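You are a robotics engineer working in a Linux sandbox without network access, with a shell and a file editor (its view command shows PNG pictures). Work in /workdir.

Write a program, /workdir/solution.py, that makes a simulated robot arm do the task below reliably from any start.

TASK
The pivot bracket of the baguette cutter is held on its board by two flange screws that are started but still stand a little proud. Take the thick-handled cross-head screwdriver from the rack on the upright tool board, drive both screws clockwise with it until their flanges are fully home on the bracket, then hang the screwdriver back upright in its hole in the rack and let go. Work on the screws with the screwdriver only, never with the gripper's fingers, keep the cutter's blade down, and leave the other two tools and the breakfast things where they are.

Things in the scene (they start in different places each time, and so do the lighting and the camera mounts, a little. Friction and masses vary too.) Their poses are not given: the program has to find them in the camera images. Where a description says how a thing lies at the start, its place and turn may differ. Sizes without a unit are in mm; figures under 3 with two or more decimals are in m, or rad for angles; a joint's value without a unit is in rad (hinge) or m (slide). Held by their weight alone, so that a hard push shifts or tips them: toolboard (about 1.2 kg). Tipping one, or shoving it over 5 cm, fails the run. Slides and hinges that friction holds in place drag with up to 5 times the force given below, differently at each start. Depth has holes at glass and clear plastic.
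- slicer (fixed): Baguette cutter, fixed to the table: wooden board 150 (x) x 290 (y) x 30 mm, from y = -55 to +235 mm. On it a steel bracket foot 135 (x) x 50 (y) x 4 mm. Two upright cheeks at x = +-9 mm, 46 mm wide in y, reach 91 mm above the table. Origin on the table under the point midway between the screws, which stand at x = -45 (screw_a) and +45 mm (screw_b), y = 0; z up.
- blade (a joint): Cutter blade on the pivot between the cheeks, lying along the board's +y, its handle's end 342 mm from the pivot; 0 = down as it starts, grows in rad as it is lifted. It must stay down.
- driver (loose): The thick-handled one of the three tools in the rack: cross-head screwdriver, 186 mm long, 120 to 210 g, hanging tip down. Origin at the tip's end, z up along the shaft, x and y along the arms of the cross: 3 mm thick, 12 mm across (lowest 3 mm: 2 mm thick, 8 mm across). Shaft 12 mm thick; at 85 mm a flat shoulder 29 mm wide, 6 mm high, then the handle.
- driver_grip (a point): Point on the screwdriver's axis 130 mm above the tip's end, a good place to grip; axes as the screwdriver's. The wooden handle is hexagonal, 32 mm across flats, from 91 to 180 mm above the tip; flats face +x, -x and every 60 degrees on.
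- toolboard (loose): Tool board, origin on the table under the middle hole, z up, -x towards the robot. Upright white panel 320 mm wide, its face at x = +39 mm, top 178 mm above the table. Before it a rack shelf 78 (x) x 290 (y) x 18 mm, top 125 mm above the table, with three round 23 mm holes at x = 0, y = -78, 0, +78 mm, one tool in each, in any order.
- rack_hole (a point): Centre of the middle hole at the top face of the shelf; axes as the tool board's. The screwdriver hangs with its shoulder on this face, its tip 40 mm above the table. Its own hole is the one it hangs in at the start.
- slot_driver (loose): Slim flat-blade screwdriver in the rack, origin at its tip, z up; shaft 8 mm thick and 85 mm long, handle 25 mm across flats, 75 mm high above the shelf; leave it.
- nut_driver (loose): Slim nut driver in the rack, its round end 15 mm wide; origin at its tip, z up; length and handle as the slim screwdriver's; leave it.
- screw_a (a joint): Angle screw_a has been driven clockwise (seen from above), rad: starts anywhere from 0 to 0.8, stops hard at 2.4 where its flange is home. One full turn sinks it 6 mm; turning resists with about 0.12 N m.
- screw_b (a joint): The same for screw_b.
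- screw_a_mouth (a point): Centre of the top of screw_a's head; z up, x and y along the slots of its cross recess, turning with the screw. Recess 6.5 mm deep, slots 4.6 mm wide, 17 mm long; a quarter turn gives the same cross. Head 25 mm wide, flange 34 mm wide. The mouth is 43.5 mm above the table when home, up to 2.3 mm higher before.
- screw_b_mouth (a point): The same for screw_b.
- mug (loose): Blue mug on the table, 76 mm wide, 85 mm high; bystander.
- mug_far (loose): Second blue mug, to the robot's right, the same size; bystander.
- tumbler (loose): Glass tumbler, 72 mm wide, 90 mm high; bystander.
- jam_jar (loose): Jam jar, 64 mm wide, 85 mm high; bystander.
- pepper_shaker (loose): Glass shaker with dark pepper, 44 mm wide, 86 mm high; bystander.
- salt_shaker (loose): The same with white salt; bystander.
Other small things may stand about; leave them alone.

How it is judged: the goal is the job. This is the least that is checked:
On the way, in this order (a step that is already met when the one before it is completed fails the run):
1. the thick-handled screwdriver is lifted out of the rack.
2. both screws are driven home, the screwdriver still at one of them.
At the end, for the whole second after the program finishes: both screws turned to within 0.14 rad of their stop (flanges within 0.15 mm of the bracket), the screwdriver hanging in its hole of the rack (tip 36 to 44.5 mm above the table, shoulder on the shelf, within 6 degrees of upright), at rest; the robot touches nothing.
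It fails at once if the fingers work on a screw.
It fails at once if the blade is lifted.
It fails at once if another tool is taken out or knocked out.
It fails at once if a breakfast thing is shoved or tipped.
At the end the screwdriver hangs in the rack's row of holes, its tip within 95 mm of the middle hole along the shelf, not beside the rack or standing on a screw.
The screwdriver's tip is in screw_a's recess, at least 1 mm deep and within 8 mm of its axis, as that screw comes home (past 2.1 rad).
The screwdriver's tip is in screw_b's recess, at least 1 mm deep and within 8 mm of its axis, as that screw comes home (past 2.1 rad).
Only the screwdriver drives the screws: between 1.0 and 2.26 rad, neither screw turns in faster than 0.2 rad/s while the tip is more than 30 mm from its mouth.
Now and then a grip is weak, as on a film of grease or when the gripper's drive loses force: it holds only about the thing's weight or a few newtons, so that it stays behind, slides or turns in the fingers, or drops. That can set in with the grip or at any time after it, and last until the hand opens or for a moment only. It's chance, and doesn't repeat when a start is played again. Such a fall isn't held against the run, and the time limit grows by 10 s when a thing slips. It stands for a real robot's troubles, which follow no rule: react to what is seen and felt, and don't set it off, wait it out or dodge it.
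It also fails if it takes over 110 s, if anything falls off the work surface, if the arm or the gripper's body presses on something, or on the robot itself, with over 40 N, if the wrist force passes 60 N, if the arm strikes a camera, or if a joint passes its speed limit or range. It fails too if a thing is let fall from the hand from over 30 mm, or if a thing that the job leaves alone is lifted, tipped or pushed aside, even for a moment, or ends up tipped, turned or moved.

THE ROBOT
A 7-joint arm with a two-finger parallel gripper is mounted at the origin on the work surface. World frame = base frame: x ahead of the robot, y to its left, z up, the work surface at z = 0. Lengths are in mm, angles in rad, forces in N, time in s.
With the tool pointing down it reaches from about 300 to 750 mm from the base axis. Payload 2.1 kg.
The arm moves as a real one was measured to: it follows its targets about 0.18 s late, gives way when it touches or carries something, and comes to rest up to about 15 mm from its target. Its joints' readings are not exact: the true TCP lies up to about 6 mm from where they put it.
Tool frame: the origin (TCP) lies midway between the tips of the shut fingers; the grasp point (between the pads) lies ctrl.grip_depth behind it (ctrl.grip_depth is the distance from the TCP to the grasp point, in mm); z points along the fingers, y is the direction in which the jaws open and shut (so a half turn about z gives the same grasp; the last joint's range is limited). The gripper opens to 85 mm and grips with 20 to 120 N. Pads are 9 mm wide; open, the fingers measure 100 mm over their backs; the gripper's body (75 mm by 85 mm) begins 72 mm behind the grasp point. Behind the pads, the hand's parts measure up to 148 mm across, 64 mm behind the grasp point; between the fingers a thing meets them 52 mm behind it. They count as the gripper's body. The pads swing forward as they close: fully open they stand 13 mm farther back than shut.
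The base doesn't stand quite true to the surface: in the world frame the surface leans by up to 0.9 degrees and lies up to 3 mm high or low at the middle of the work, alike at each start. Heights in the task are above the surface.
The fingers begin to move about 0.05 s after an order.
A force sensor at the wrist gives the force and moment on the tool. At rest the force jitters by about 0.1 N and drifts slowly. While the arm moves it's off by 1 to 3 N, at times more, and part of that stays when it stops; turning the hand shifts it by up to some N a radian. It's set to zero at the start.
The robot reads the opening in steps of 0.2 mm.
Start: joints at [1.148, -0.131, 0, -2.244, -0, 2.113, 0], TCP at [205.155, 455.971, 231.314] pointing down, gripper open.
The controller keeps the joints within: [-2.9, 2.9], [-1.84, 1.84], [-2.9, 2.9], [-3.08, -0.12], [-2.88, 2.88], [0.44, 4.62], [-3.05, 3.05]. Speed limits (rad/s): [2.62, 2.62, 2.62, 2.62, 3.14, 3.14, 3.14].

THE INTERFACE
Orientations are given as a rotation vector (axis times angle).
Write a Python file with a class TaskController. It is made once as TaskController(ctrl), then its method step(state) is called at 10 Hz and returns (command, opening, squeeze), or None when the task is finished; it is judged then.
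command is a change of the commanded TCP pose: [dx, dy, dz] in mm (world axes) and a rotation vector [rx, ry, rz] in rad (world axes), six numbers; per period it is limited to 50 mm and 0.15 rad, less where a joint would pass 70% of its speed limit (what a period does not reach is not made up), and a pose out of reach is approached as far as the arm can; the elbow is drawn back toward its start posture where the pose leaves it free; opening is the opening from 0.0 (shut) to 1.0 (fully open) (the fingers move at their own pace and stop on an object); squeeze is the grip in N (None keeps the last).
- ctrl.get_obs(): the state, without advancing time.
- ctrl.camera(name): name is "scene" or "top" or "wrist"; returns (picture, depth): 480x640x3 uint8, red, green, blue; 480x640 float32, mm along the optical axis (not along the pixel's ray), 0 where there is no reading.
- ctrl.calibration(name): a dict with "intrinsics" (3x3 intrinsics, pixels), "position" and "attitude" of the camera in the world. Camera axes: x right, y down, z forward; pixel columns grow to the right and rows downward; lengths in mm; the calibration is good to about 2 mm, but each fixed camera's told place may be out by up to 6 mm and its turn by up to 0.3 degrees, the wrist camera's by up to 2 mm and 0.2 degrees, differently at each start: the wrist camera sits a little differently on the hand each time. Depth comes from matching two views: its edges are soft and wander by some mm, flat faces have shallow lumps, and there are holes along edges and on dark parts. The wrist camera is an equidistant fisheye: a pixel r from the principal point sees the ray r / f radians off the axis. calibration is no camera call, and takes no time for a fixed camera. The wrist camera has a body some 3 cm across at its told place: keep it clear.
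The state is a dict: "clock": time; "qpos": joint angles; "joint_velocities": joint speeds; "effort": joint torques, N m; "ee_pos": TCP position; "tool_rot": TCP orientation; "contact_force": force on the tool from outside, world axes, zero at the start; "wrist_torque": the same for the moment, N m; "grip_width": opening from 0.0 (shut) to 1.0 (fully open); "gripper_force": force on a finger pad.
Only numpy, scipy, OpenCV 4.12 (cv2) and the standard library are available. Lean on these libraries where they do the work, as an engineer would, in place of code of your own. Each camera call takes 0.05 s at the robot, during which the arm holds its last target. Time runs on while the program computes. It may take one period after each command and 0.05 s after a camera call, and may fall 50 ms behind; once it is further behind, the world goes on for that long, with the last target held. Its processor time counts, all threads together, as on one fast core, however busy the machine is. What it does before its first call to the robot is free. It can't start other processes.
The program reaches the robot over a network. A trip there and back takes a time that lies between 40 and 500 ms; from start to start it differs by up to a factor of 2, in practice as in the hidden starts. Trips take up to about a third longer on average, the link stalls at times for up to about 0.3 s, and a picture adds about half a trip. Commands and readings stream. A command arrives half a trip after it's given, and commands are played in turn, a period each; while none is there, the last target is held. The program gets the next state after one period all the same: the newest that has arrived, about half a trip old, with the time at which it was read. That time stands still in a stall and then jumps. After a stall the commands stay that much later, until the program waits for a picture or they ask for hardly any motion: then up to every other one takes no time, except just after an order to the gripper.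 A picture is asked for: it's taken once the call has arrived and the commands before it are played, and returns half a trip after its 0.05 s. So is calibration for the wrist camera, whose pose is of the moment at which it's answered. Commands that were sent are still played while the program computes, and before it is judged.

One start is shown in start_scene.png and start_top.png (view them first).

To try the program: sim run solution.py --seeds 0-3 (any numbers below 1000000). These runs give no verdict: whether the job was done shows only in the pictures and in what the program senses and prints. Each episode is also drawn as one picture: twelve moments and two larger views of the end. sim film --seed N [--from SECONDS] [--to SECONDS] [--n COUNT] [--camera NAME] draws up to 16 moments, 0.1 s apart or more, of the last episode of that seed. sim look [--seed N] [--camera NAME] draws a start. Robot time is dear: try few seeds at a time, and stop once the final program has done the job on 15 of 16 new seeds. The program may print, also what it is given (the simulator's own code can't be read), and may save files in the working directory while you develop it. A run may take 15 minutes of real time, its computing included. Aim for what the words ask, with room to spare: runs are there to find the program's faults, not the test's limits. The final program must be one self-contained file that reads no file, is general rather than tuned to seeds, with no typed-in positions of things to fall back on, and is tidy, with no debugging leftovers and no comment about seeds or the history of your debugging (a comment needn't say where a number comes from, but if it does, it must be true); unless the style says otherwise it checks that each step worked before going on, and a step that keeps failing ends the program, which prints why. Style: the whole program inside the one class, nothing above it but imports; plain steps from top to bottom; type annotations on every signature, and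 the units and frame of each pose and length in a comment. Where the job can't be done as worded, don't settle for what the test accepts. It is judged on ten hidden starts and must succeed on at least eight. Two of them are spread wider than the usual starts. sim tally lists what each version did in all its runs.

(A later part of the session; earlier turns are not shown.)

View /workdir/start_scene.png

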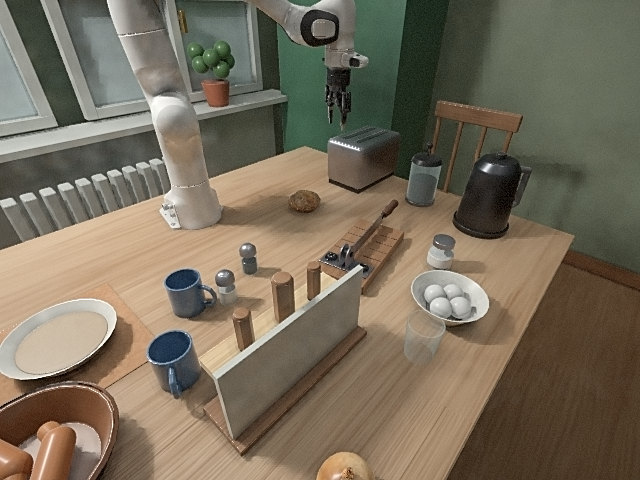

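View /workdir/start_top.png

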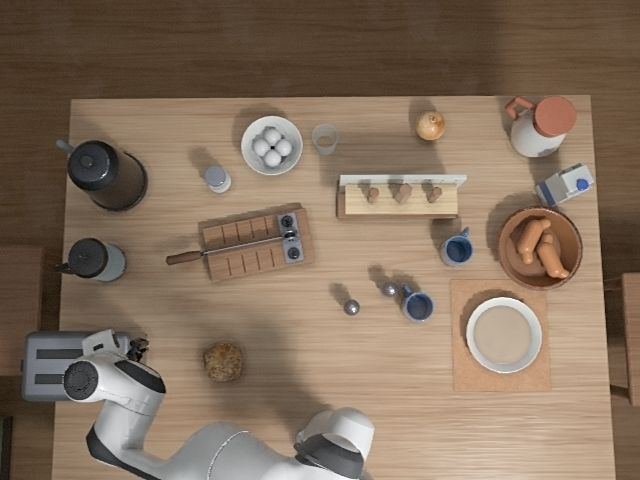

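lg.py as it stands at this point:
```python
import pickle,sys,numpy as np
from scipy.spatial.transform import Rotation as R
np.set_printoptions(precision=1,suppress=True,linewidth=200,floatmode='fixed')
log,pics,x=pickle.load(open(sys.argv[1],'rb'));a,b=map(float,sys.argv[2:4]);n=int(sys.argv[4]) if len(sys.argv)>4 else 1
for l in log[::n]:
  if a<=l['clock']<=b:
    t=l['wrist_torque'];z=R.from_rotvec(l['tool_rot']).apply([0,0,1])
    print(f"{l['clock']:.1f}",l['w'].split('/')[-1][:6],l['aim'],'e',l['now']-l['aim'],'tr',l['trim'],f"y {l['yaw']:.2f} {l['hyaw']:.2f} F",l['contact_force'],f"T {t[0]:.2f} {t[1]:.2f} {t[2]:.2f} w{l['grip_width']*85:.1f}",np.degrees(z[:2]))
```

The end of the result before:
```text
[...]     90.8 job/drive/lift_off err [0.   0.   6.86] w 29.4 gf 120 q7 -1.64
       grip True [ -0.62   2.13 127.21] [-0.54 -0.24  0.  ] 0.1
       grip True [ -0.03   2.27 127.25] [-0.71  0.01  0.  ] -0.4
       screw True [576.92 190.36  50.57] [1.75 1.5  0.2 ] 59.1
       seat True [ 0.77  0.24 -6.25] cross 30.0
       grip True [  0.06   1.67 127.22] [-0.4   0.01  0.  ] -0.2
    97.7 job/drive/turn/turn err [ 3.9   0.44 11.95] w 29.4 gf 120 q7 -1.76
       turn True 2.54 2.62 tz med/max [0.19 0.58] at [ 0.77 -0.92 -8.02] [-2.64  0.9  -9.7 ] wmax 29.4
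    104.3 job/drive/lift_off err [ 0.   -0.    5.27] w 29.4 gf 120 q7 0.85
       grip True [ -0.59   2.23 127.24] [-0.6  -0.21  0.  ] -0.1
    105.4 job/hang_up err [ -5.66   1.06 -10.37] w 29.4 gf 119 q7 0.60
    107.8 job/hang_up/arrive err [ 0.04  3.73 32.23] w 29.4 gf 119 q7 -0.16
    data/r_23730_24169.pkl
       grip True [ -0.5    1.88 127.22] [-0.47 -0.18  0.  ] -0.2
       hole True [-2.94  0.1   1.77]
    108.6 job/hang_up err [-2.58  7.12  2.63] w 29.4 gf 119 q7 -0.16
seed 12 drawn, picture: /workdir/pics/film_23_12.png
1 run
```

```bash
cd /workdir; python3 lg.py data/r_23730_24169.pkl 55 67 3 | cut -c1-150; python3 lg.py data/r_23730_24169.pkl 74 88 3| cut -c1-150; python3 - <<'E'
import pickle,cv2,numpy as np
log,pics,x=pickle.load(open('/workdir/data/r_23730_24169.pkl','rb'))
P=[p for p in pics if 'fetch' in p[0] and p[1]=='wrist']
cv2.imwrite('/workdir/pics/a.png',np.vstack([np.hstack([p[2][0][...,::-1] for p in P[i:i+2]]) for i in (0,2)]))
E
```

View /workdir/pics/a.png

```text
55.1 move [487.1 183.8  55.7] e [-11.8  19.2  -2.2] tr [ 8.7 -1.7  9.0] y 2.27 2.22 F [ 0.4 -1.1 -1.8] T -0.03 -0.09 0.04 w29.4 [-2.2 -0.3]
55.3 wait [487.6 180.6  54.3] e [-3.7 15.1  3.0] tr [ 8.7 -1.7  9.0] y 2.27 2.24 F [ 0.9 -0.1 -1.2] T -0.00 -0.11 0.03 w29.4 [-1.7 -0.1]
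55.7 wait [487.6 180.6  54.3] e [1.6 1.4 3.0] tr [ 8.7 -1.7  9.0] y 2.27 2.25 F [ 0.5 -0.8 -1.2] T -0.08 -0.09 0.03 w29.4 [-1.7 -0.1]
55.9 move [487.6 180.6  53.4] e [1.6 1.3 3.9] tr [ 7.0 -3.0  6.0] y 2.27 2.25 F [ 0.6 -1.0 -1.9] T -0.06 -0.06 0.03 w29.4 [-1.7 -0.1]
56.3 move [487.6 180.6  49.8] e [1.0 0.9 7.0] tr [ 7.0 -3.0  6.0] y 2.27 2.25 F [ 0.6 -0.8 -1.7] T -0.03 -0.05 0.04 w29.4 [-1.8 -0.1]
56.5 move [487.6 180.6  45.4] e [-0.9 -0.6  9.2] tr [ 7.0 -3.0  6.0] y 2.27 2.25 F [ 0.4 -0.6 -1.5] T -0.05 -0.07 0.02 w29.4 [-1.9 -0.2]
56.9 move [487.6 180.6  42.5] e [-1.5 -1.1  8.7] tr [ 7.0 -3.0  6.0] y 2.27 2.25 F [ 0.3 -0.9 -1.2] T -0.05 -0.07 0.03 w29.4 [-1.9 -0.1]
57.2 seat [487.6 180.6  42.3] e [-1.5 -1.1  6.1] tr [ 7.9 -2.3  6.0] y 2.34 2.25 F [-0.0 -0.7  0.8] T -0.09 0.14 0.02 w29.4 [-1.8 -0.1]
57.5 seat [487.6 180.6  42.3] e [-1.5 -1.0  6.1] tr [ 9.4 -1.6  6.0] y 2.27 2.25 F [ 0.2 -1.0  0.4] T -0.17 0.13 0.02 w29.4 [-1.8 -0.1]
57.7 seat [487.6 180.6  42.3] e [-1.3 -0.7  6.1] tr [11.0 -1.0  6.0] y 2.22 2.32 F [ 0.2 -0.8  0.4] T -0.05 0.14 0.04 w29.4 [-1.8 -0.1]
58.0 seat [487.6 180.6  42.3] e [ 0.0 -1.7  6.0] tr [12.0  0.9  6.0] y 2.36 2.23 F [ 0.2 -0.4  0.4] T 0.04 0.18 0.02 w29.4 [-1.7 -0.1]
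58.4 seat [487.6 180.6  42.3] e [0.0 0.1 5.8] tr [13.8  0.8  6.0] y 2.20 2.29 F [ 0.3 -1.2  0.9] T -0.24 0.03 0.05 w29.4 [-1.6 -0.0]
58.6 seat [487.6 180.6  42.3] e [ 0.4 -0.1  5.8] tr [15.3  1.6  6.0] y 2.29 2.30 F [-0.3 -1.1  0.5] T 0.14 0.21 0.06 w29.4 [-1.6 -0.0]
59.0 seat [487.6 180.6  42.3] e [ 0.4 -0.3  5.6] tr [16.6  2.8  6.0] y 2.32 2.23 F [-0.7 -1.1  1.3] T -0.16 0.43 0.03 w29.4 [-1.6 -0.0]
59.3 seat [487.6 180.6  42.3] e [0.8 0.8 5.6] tr [18.5  2.3  6.0] y 2.19 2.32 F [-1.2 -2.5  2.6] T -0.50 0.67 0.08 w29.4 [-1.6 -0.0]
59.6 seat [487.6 180.6  42.3] e [1.4 0.1 5.3] tr [19.7  4.0  6.0] y 2.35 2.24 F [-2.9 -1.5  3.1] T -0.30 1.38 0.08 w29.4 [-1.6 -0.0]
59.8 seat [487.6 180.6  42.3] e [1.3 0.8 5.3] tr [21.5  3.8  6.0] y 2.24 2.25 F [-2.7 -2.8  3.6] T -0.88 1.41 0.11 w29.4 [-1.6 -0.0]
60.1 seat [487.6 180.6  42.3] e [1.8 0.8 5.2] tr [23.0  4.5  6.0] y 2.24 2.31 F [-3.0 -2.4  3.1] T -0.55 1.68 0.12 w29.4 [-1.7 -0.1]
60.5 press_ [485.2 179.7  34.8] e [ 4.1  1.2 12.6] tr [23.0  4.5  6.0] y 2.40 2.23 F [-4.1 -2.2  3.7] T -0.52 1.89 0.10 w29.4 [-1.9 -0.1]
60.7 press_ [482.8 178.2  30.3] e [ 6.2  3.4 16.9] tr [23.0  4.5  6.0] y 2.29 2.28 F [-2.6 -2.1  4.8] T -0.67 1.41 0.10 w29.4 [-1.9 -0.2]
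61.1 press_ [480.4 177.3  30.3] e [ 9.1  4.6 14.8] tr [23.0  4.5  6.0] y 2.13 2.36 F [-2.4 -1.6  6.9] T -0.25 1.47 0.10 w29.4 [-2.0 -0.2]
61.3 press_ [478.0 176.8  30.3] e [11.8  4.6 14.8] tr [23.0  4.5  6.0] y 2.32 2.23 F [-5.3 -1.9 10.1] T -0.43 2.60 0.12 w29.4 [-2.0 -0.2]
61.6 press_ [475.6 175.6  30.3] e [13.8  6.3 14.8] tr [23.0  4.5  6.0] y 2.39 2.20 F [-5.0 -2.7 11.4] T -0.92 2.51 0.12 w29.4 [-2.0 -0.2]
62.0 press_ [473.2 174.3  30.3] e [16.0  7.9 14.8] tr [23.0  4.5  6.0] y 2.17 2.36 F [-2.6 -2.6  8.7] T -0.60 1.34 0.09 w29.4 [-2.0 -0.2]
62.5 turn [470.0 175.1  30.3] e [17.9  7.0 14.8] tr [23.0  4.5  6.0] y 2.11 2.18 F [-1.9 -0.7  8.7] T 0.07 1.33 0.08 w29.4 [-2.0 -0.2]
62.8 turn [467.6 175.4  30.3] e [20.3  6.6 14.8] tr [23.0  4.5  6.0] y 1.87 2.16 F [-1.9 -0.7  8.8] T 0.10 1.32 0.07 w29.4 [-2.0 -0.2]
63.1 turn [465.2 175.6  30.3] e [22.4  6.2 14.9] tr [23.0  4.5  6.0] y 1.60 2.08 F [-2.0 -0.8  8.9] T 0.02 1.21 0.07 w29.4 [-1.9 -0.2]
63.5 turn [462.8 175.6  30.3] e [24.0  6.1 15.0] tr [23.0  4.5  6.0] y 1.33 1.82 F [-1.8 -0.8  9.0] T 0.01 1.08 0.04 w29.4 [-1.7 -0.1]
63.8 turn [461.2 175.3  30.3] e [26.3  5.0 14.9] tr [23.0  4.5  6.0] y 1.06 1.54 F [-1.3 -1.0  8.6] T -0.02 0.74 0.03 w29.4 [-1.3  0.0]
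64.0 turn [460.5 175.1  30.3] e [26.0  5.2 12.2] tr [23.0  4.5  6.0] y 0.79 1.29 F [-0.1  0.2 -1.5] T 0.00 -0.08 0.01 w29.4 [-1.0  0.1]
64.4 turn [459.7 175.0  30.3] e [27.0  5.2 11.7] tr [23.0  4.5  6.0] y 0.52 1.01 F [-0.5 -0.3  5.6] T -0.06 0.32 0.13 w29.4 [-0.7  0.2]
64.7 turn [459.0 175.0  30.3] e [27.6  5.2 11.5] tr [23.0  4.5  6.0] y 0.37 0.74 F [-1.0  0.5  6.5] T -0.04 0.29 0.15 w29.4 [-0.6  0.3]
65.0 turn [458.4 174.9  30.3] e [28.0  5.3 11.3] tr [23.0  4.5  6.0] y 0.28 0.49 F [-1.0  0.7  5.6] T -0.11 0.19 0.14 w29.4 [-0.3  0.4]
65.3 turn [457.9 175.0  30.3] e [28.3  5.2 11.2] tr [23.0  4.5  6.0] y 0.19 0.37 F [-0.4  1.1  5.4] T 0.00 0.16 0.14 w29.4 [-0.2  0.4]
65.6 turn [457.5 175.0  30.3] e [28.6  5.1 11.1] tr [23.0  4.5  6.0] y 0.10 0.28 F [-0.3  1.3  4.9] T -0.04 0.11 0.14 w29.4 [-0.1  0.4]
65.9 turn [457.3 175.0  30.3] e [28.8  5.2 11.0] tr [23.0  4.5  6.0] y 0.01 0.19 F [-0.6  0.8  5.6] T -0.05 0.03 0.15 w29.4 [-0.1  0.5]
66.2 turn [457.1 174.9  30.3] e [28.8  5.4 10.9] tr [23.0  4.5  6.0] y -0.08 0.10 F [-0.1  1.7  5.3] T -0.09 0.01 0.14 w29.4 [0.0 0.5]
66.5 turn [457.0 174.7  30.3] e [28.8  5.5 10.8] tr [23.0  4.5  6.0] y -0.17 0.01 F [-0.5  1.2  4.8] T -0.10 -0.03 0.15 w29.4 [0.1 0.5]
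66.8 turn [456.9 174.5  30.3] e [28.8  5.7 10.8] tr [23.0  4.5  6.0] y -0.26 -0.08 F [0.3 1.6 5.8] T -0.10 -0.04 0.14 w29.4 [0.1 0.5]
74.3 move [485.5 201.6  64.2] e [-6.7 -7.2 -1.0] tr [-1.5 -4.1  6.0] y 2.14 1.73 F [ 0.6 -0.9 -1.3] T -0.04 -0.01 0.02 w29.4 [-0.3  0.2]
74.6 move [485.6 202.4  64.3] e [-7.2 -5.6 -1.0] tr [-1.5 -4.1  6.0] y 2.26 2.00 F [ 0.0 -0.8 -1.8] T -0.04 -0.03 0.03 w29.4 [-0.4  0.1]
74.9 wait [485.6 202.5  64.3] e [-7.5 -4.0 -1.1] tr [-1.5 -4.1  6.0] y 2.27 2.18 F [-0.0 -1.4 -1.3] T -0.02 -0.03 0.04 w29.4 [-0.4  0.1]
75.2 rest [485.6 202.5  64.3] e [-7.6 -3.4 -1.1] tr [-1.5 -4.1  6.0] y 2.27 2.24 F [ 0.3 -1.4 -1.8] T -0.03 -0.03 0.04 w29.4 [-0.5  0.1]
75.9 move [487.2 188.3  56.6] e [-8.9 10.8  6.6] tr [ 6.1 -0.7  7.0] y 1.99 2.24 F [ 0.4 -1.1 -1.6] T -0.04 -0.03 0.04 w29.4 [-0.5  0.1]
76.1 wait [487.9 180.6  52.5] e [-4.1 17.5 10.5] tr [ 6.1 -0.7  7.0] y 1.84 2.19 F [ 0.1 -0.3 -1.1] T 0.02 -0.06 0.05 w29.4 [-0.4  0.1]
76.2 wait [487.9 180.6  52.5] e [-3.1 13.3  8.1] tr [ 6.1 -0.7  7.0] y 1.84 2.10 F [-0.5 -1.1 -1.9] T -0.06 0.02 0.02 w29.4 [-0.7  0.0]
76.8 move [487.9 180.6  52.2] e [-1.2 -1.8  1.7] tr [7.2 1.1 5.6] y 1.84 1.87 F [-0.0 -0.8 -1.8] T -0.06 -0.06 0.02 w29.4 [-1.3 -0.2]
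77.1 move [487.9 180.6  49.4] e [-1.2 -1.8  4.5] tr [7.2 1.1 5.6] y 1.84 1.86 F [-0.0 -0.4 -1.7] T -0.05 -0.06 0.02 w29.4 [-1.3 -0.2]
77.4 move [487.9 180.6  45.0] e [-1.3 -1.9  8.8] tr [7.2 1.1 5.6] y 1.84 1.86 F [ 0.0 -0.3 -1.6] T -0.03 -0.05 0.02 w29.4 [-1.4 -0.2]
77.7 move [487.9 180.6  41.4] e [-2.3 -2.3 10.2] tr [7.2 1.1 5.6] y 1.84 1.86 F [ 0.4 -0.7 -1.4] T -0.04 -0.06 0.02 w29.4 [-1.6 -0.3]
78.0 seat [487.9 180.6  40.5] e [-2.6 -2.5  7.5] tr [7.5 2.0 5.6] y 1.84 1.86 F [ 0.1 -1.0 -1.7] T -0.02 -0.07 0.02 w29.4 [-1.8 -0.4]
78.3 seat [487.9 180.6  40.5] e [-1.9 -2.3  6.4] tr [8.7 3.4 5.6] y 1.90 1.86 F [-0.7 -0.9  0.5] T -0.08 0.11 0.03 w29.4 [-1.7 -0.4]
78.6 seat [487.9 180.6  40.5] e [-1.4 -0.6  6.3] tr [10.4  3.7  5.6] y 1.75 1.87 F [-0.2 -1.6  0.7] T -0.22 -0.03 0.04 w29.4 [-1.6 -0.4]
78.8 seat [487.9 180.6  40.5] e [-1.1  0.7  6.2] tr [12.3  3.3  5.6] y 1.91 1.88 F [-1.0 -0.7  1.4] T 0.03 0.20 0.03 w29.4 [-1.5 -0.3]
79.2 seat [487.9 180.6  40.5] e [-0.9  0.5  6.2] tr [13.8  4.0  5.6] y 1.83 1.80 F [-0.7 -0.7  1.2] T 0.00 0.20 0.03 w29.4 [-1.5 -0.3]
79.4 seat [487.9 180.6  40.5] e [-0.2  1.1  6.2] tr [15.8  3.4  5.6] y 1.79 1.88 F [-0.9 -0.9  1.8] T -0.10 0.25 0.05 w29.4 [-1.5 -0.3]
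79.8 seat [487.9 180.6  40.5] e [1.6 1.0 6.0] tr [17.2  4.3  5.6] y 1.93 1.83 F [-0.8 -1.2  1.6] T -0.01 0.19 0.02 w29.4 [-1.4 -0.3]
80.0 seat [487.4 181.8  40.5] e [ 4.7 -0.1  6.5] tr [6.7 2.1 5.6] y 1.93 1.81 F [-0.6 -0.9  1.0] T -0.21 0.17 0.02 w29.4 [-1.3 -0.3]
80.4 seat [487.4 181.8  40.5] e [6.1 0.9 6.5] tr [5.1 1.5 5.6] y 1.77 1.88 F [-0.8 -1.2  2.1] T -0.24 0.17 0.04 w29.4 [-1.3 -0.3]
80.6 seat [487.4 181.8  40.5] e [5.5 2.6 6.5] tr [3.7 0.7 5.6] y 1.85 1.90 F [ 0.3 -1.2  1.6] T -0.26 -0.14 0.04 w29.4 [-1.3 -0.3]
81.0 seat [487.4 181.8  40.5] e [5.6 1.9 6.5] tr [2.0 0.4 5.6] y 1.89 1.80 F [ 0.3 -0.4  2.5] T 0.02 -0.02 0.02 w29.4 [-1.3 -0.3]
81.2 seat [487.4 181.8  40.5] e [5.4 2.4 6.4] tr [ 0.6 -0.6  5.6] y 1.75 1.84 F [ 0.4 -1.4  2.3] T -0.20 -0.12 0.04 w29.4 [-1.3 -0.3]
81.5 seat [487.4 181.8  40.5] e [5.4 2.3 6.4] tr [-0.9 -1.4  5.6] y 1.92 1.88 F [ 0.6 -0.4  2.7] T 0.09 -0.17 0.02 w29.4 [-1.3 -0.3]
81.9 seat [487.4 181.8  40.5] e [5.0 1.9 6.4] tr [-2.5 -1.7  5.6] y 1.82 1.80 F [ 0.5 -0.3  2.6] T 0.12 -0.36 0.01 w29.4 [-1.2 -0.2]
82.2 seat [487.4 181.8  40.5] e [3.6 2.0 6.4] tr [-3.8 -3.0  5.6] y 1.80 1.89 F [ 0.9 -1.1  3.0] T 0.06 -0.37 0.05 w29.4 [-1.2 -0.2]
82.5 seat [487.4 181.8  40.5] e [2.3 0.9 6.3] tr [-5.4 -3.2  5.6] y 1.92 1.82 F [ 0.8 -0.4  2.7] T 0.20 -0.30 0.02 w29.4 [-1.2 -0.2]
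82.8 seat [487.4 181.8  40.5] e [0.6 0.3 6.0] tr [-6.9 -4.0  5.6] y 1.76 1.83 F [ 0.5 -0.7  2.1] T 0.06 -0.42 0.01 w29.4 [-1.2 -0.2]
83.1 seat [487.4 181.8  40.5] e [-0.7  0.1  6.2] tr [-8.4 -4.8  5.6] y 1.88 1.89 F [ 0.8 -0.2  1.9] T 0.13 -0.38 0.02 w29.4 [-1.2 -0.2]
83.4 seat [487.4 181.8  40.5] e [-2.1 -1.2  6.0] tr [-10.1  -4.8   5.6] y 1.87 1.80 F [ 0.8 -0.0  2.2] T 0.11 -0.38 -0.00 w29.4 [-1.2 -0.2]
83.7 move [487.4 181.8  40.5] e [-3.2 -1.3  6.1] tr [-10.1  -4.8   5.6] y 2.12 1.87 F [ 0.9 -1.1  2.6] T 0.01 -0.34 0.03 w29.4 [-1.2 -0.2]
84.0 move [487.4 181.8  40.5] e [-5.1 -1.6  6.3] tr [-10.1  -4.8   5.6] y 2.36 1.89 F [ 1.1 -0.9  2.2] T -0.05 -0.41 0.03 w29.4 [-1.2 -0.2]
84.2 seat [487.9 180.6  40.5] e [-6.6  0.1  6.2] tr [ 0.6 -3.0  5.6] y 2.45 2.07 F [ 0.6 -1.4  2.4] T -0.03 -0.16 0.03 w29.4 [-1.2 -0.2]
84.6 seat [487.9 180.6  40.5] e [-7.0  0.6  6.1] tr [ 2.4 -3.4  5.6] y 2.30 2.32 F [ 0.9 -0.9  2.8] T 0.04 -0.15 0.03 w29.4 [-1.2 -0.2]
84.9 seat [487.9 180.6  40.5] e [-7.1  0.7  6.2] tr [ 4.6 -4.4  5.6] y 2.38 2.41 F [ 0.8 -0.9  2.4] T 0.14 -0.11 0.05 w29.4 [-1.2 -0.2]
85.2 seat [487.9 180.6  40.5] e [-6.6 -0.4  6.2] tr [ 6.3 -4.2  5.6] y 2.42 2.33 F [-0.2  0.4  2.1] T 0.51 0.06 0.02 w29.4 [-1.2 -0.2]
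85.5 seat [487.9 180.6  40.5] e [-6.6 -0.2  6.2] tr [ 8.3 -4.8  5.6] y 2.28 2.38 F [0.3 0.0 1.4] T 0.44 0.15 0.03 w29.4 [-1.2 -0.2]
85.8 seat [487.9 180.6  40.5] e [-5.8 -0.7  6.2] tr [10.0 -4.8  5.6] y 2.44 2.39 F [-0.7  0.1  2.1] T 0.72 0.68 0.04 w29.4 [-1.2 -0.2]
86.1 seat [487.9 180.6  40.5] e [-3.7 -1.3  6.4] tr [11.5 -4.1  5.6] y 2.34 2.32 F [-0.1 -0.5  1.8] T 0.07 0.21 0.02 w29.4 [-1.1 -0.2]
86.4 seat [487.9 180.6  40.5] e [-1.3 -1.7  6.1] tr [12.7 -2.6  5.6] y 2.33 2.41 F [-0.1 -1.0  1.8] T 0.06 0.14 0.05 w29.4 [-1.1 -0.2]
86.7 press_ [488.0 181.1  38.0] e [ 0.3 -2.5  6.7] tr [13.6 -1.7  5.6] y 2.36 2.34 F [ 1.5  1.2 -1.7] T 0.68 -0.24 0.02 w29.4 [-1.2 -0.2]
87.0 press_ [487.2 181.0  30.5] e [ 2.4 -1.9 13.5] tr [13.6 -1.7  5.6] y 2.50 2.35 F [-0.5 -0.8  0.5] T -0.08 0.29 0.02 w29.4 [-1.2 -0.2]
87.3 press_ [486.3 180.8  28.5] e [ 3.2 -1.2 15.2] tr [13.6 -1.7  5.6] y 2.30 2.40 F [ 0.0 -1.7  3.5] T -0.21 0.35 0.05 w29.4 [-1.3 -0.2]
88.0 turn [483.7 180.8  28.5] e [ 5.2 -0.8 11.9] tr [13.6 -1.7  5.6] y 2.18 2.28 F [-2.9 -1.1  7.7] T -0.01 1.48 0.09 w29.4 [-1.4 -0.3]
```

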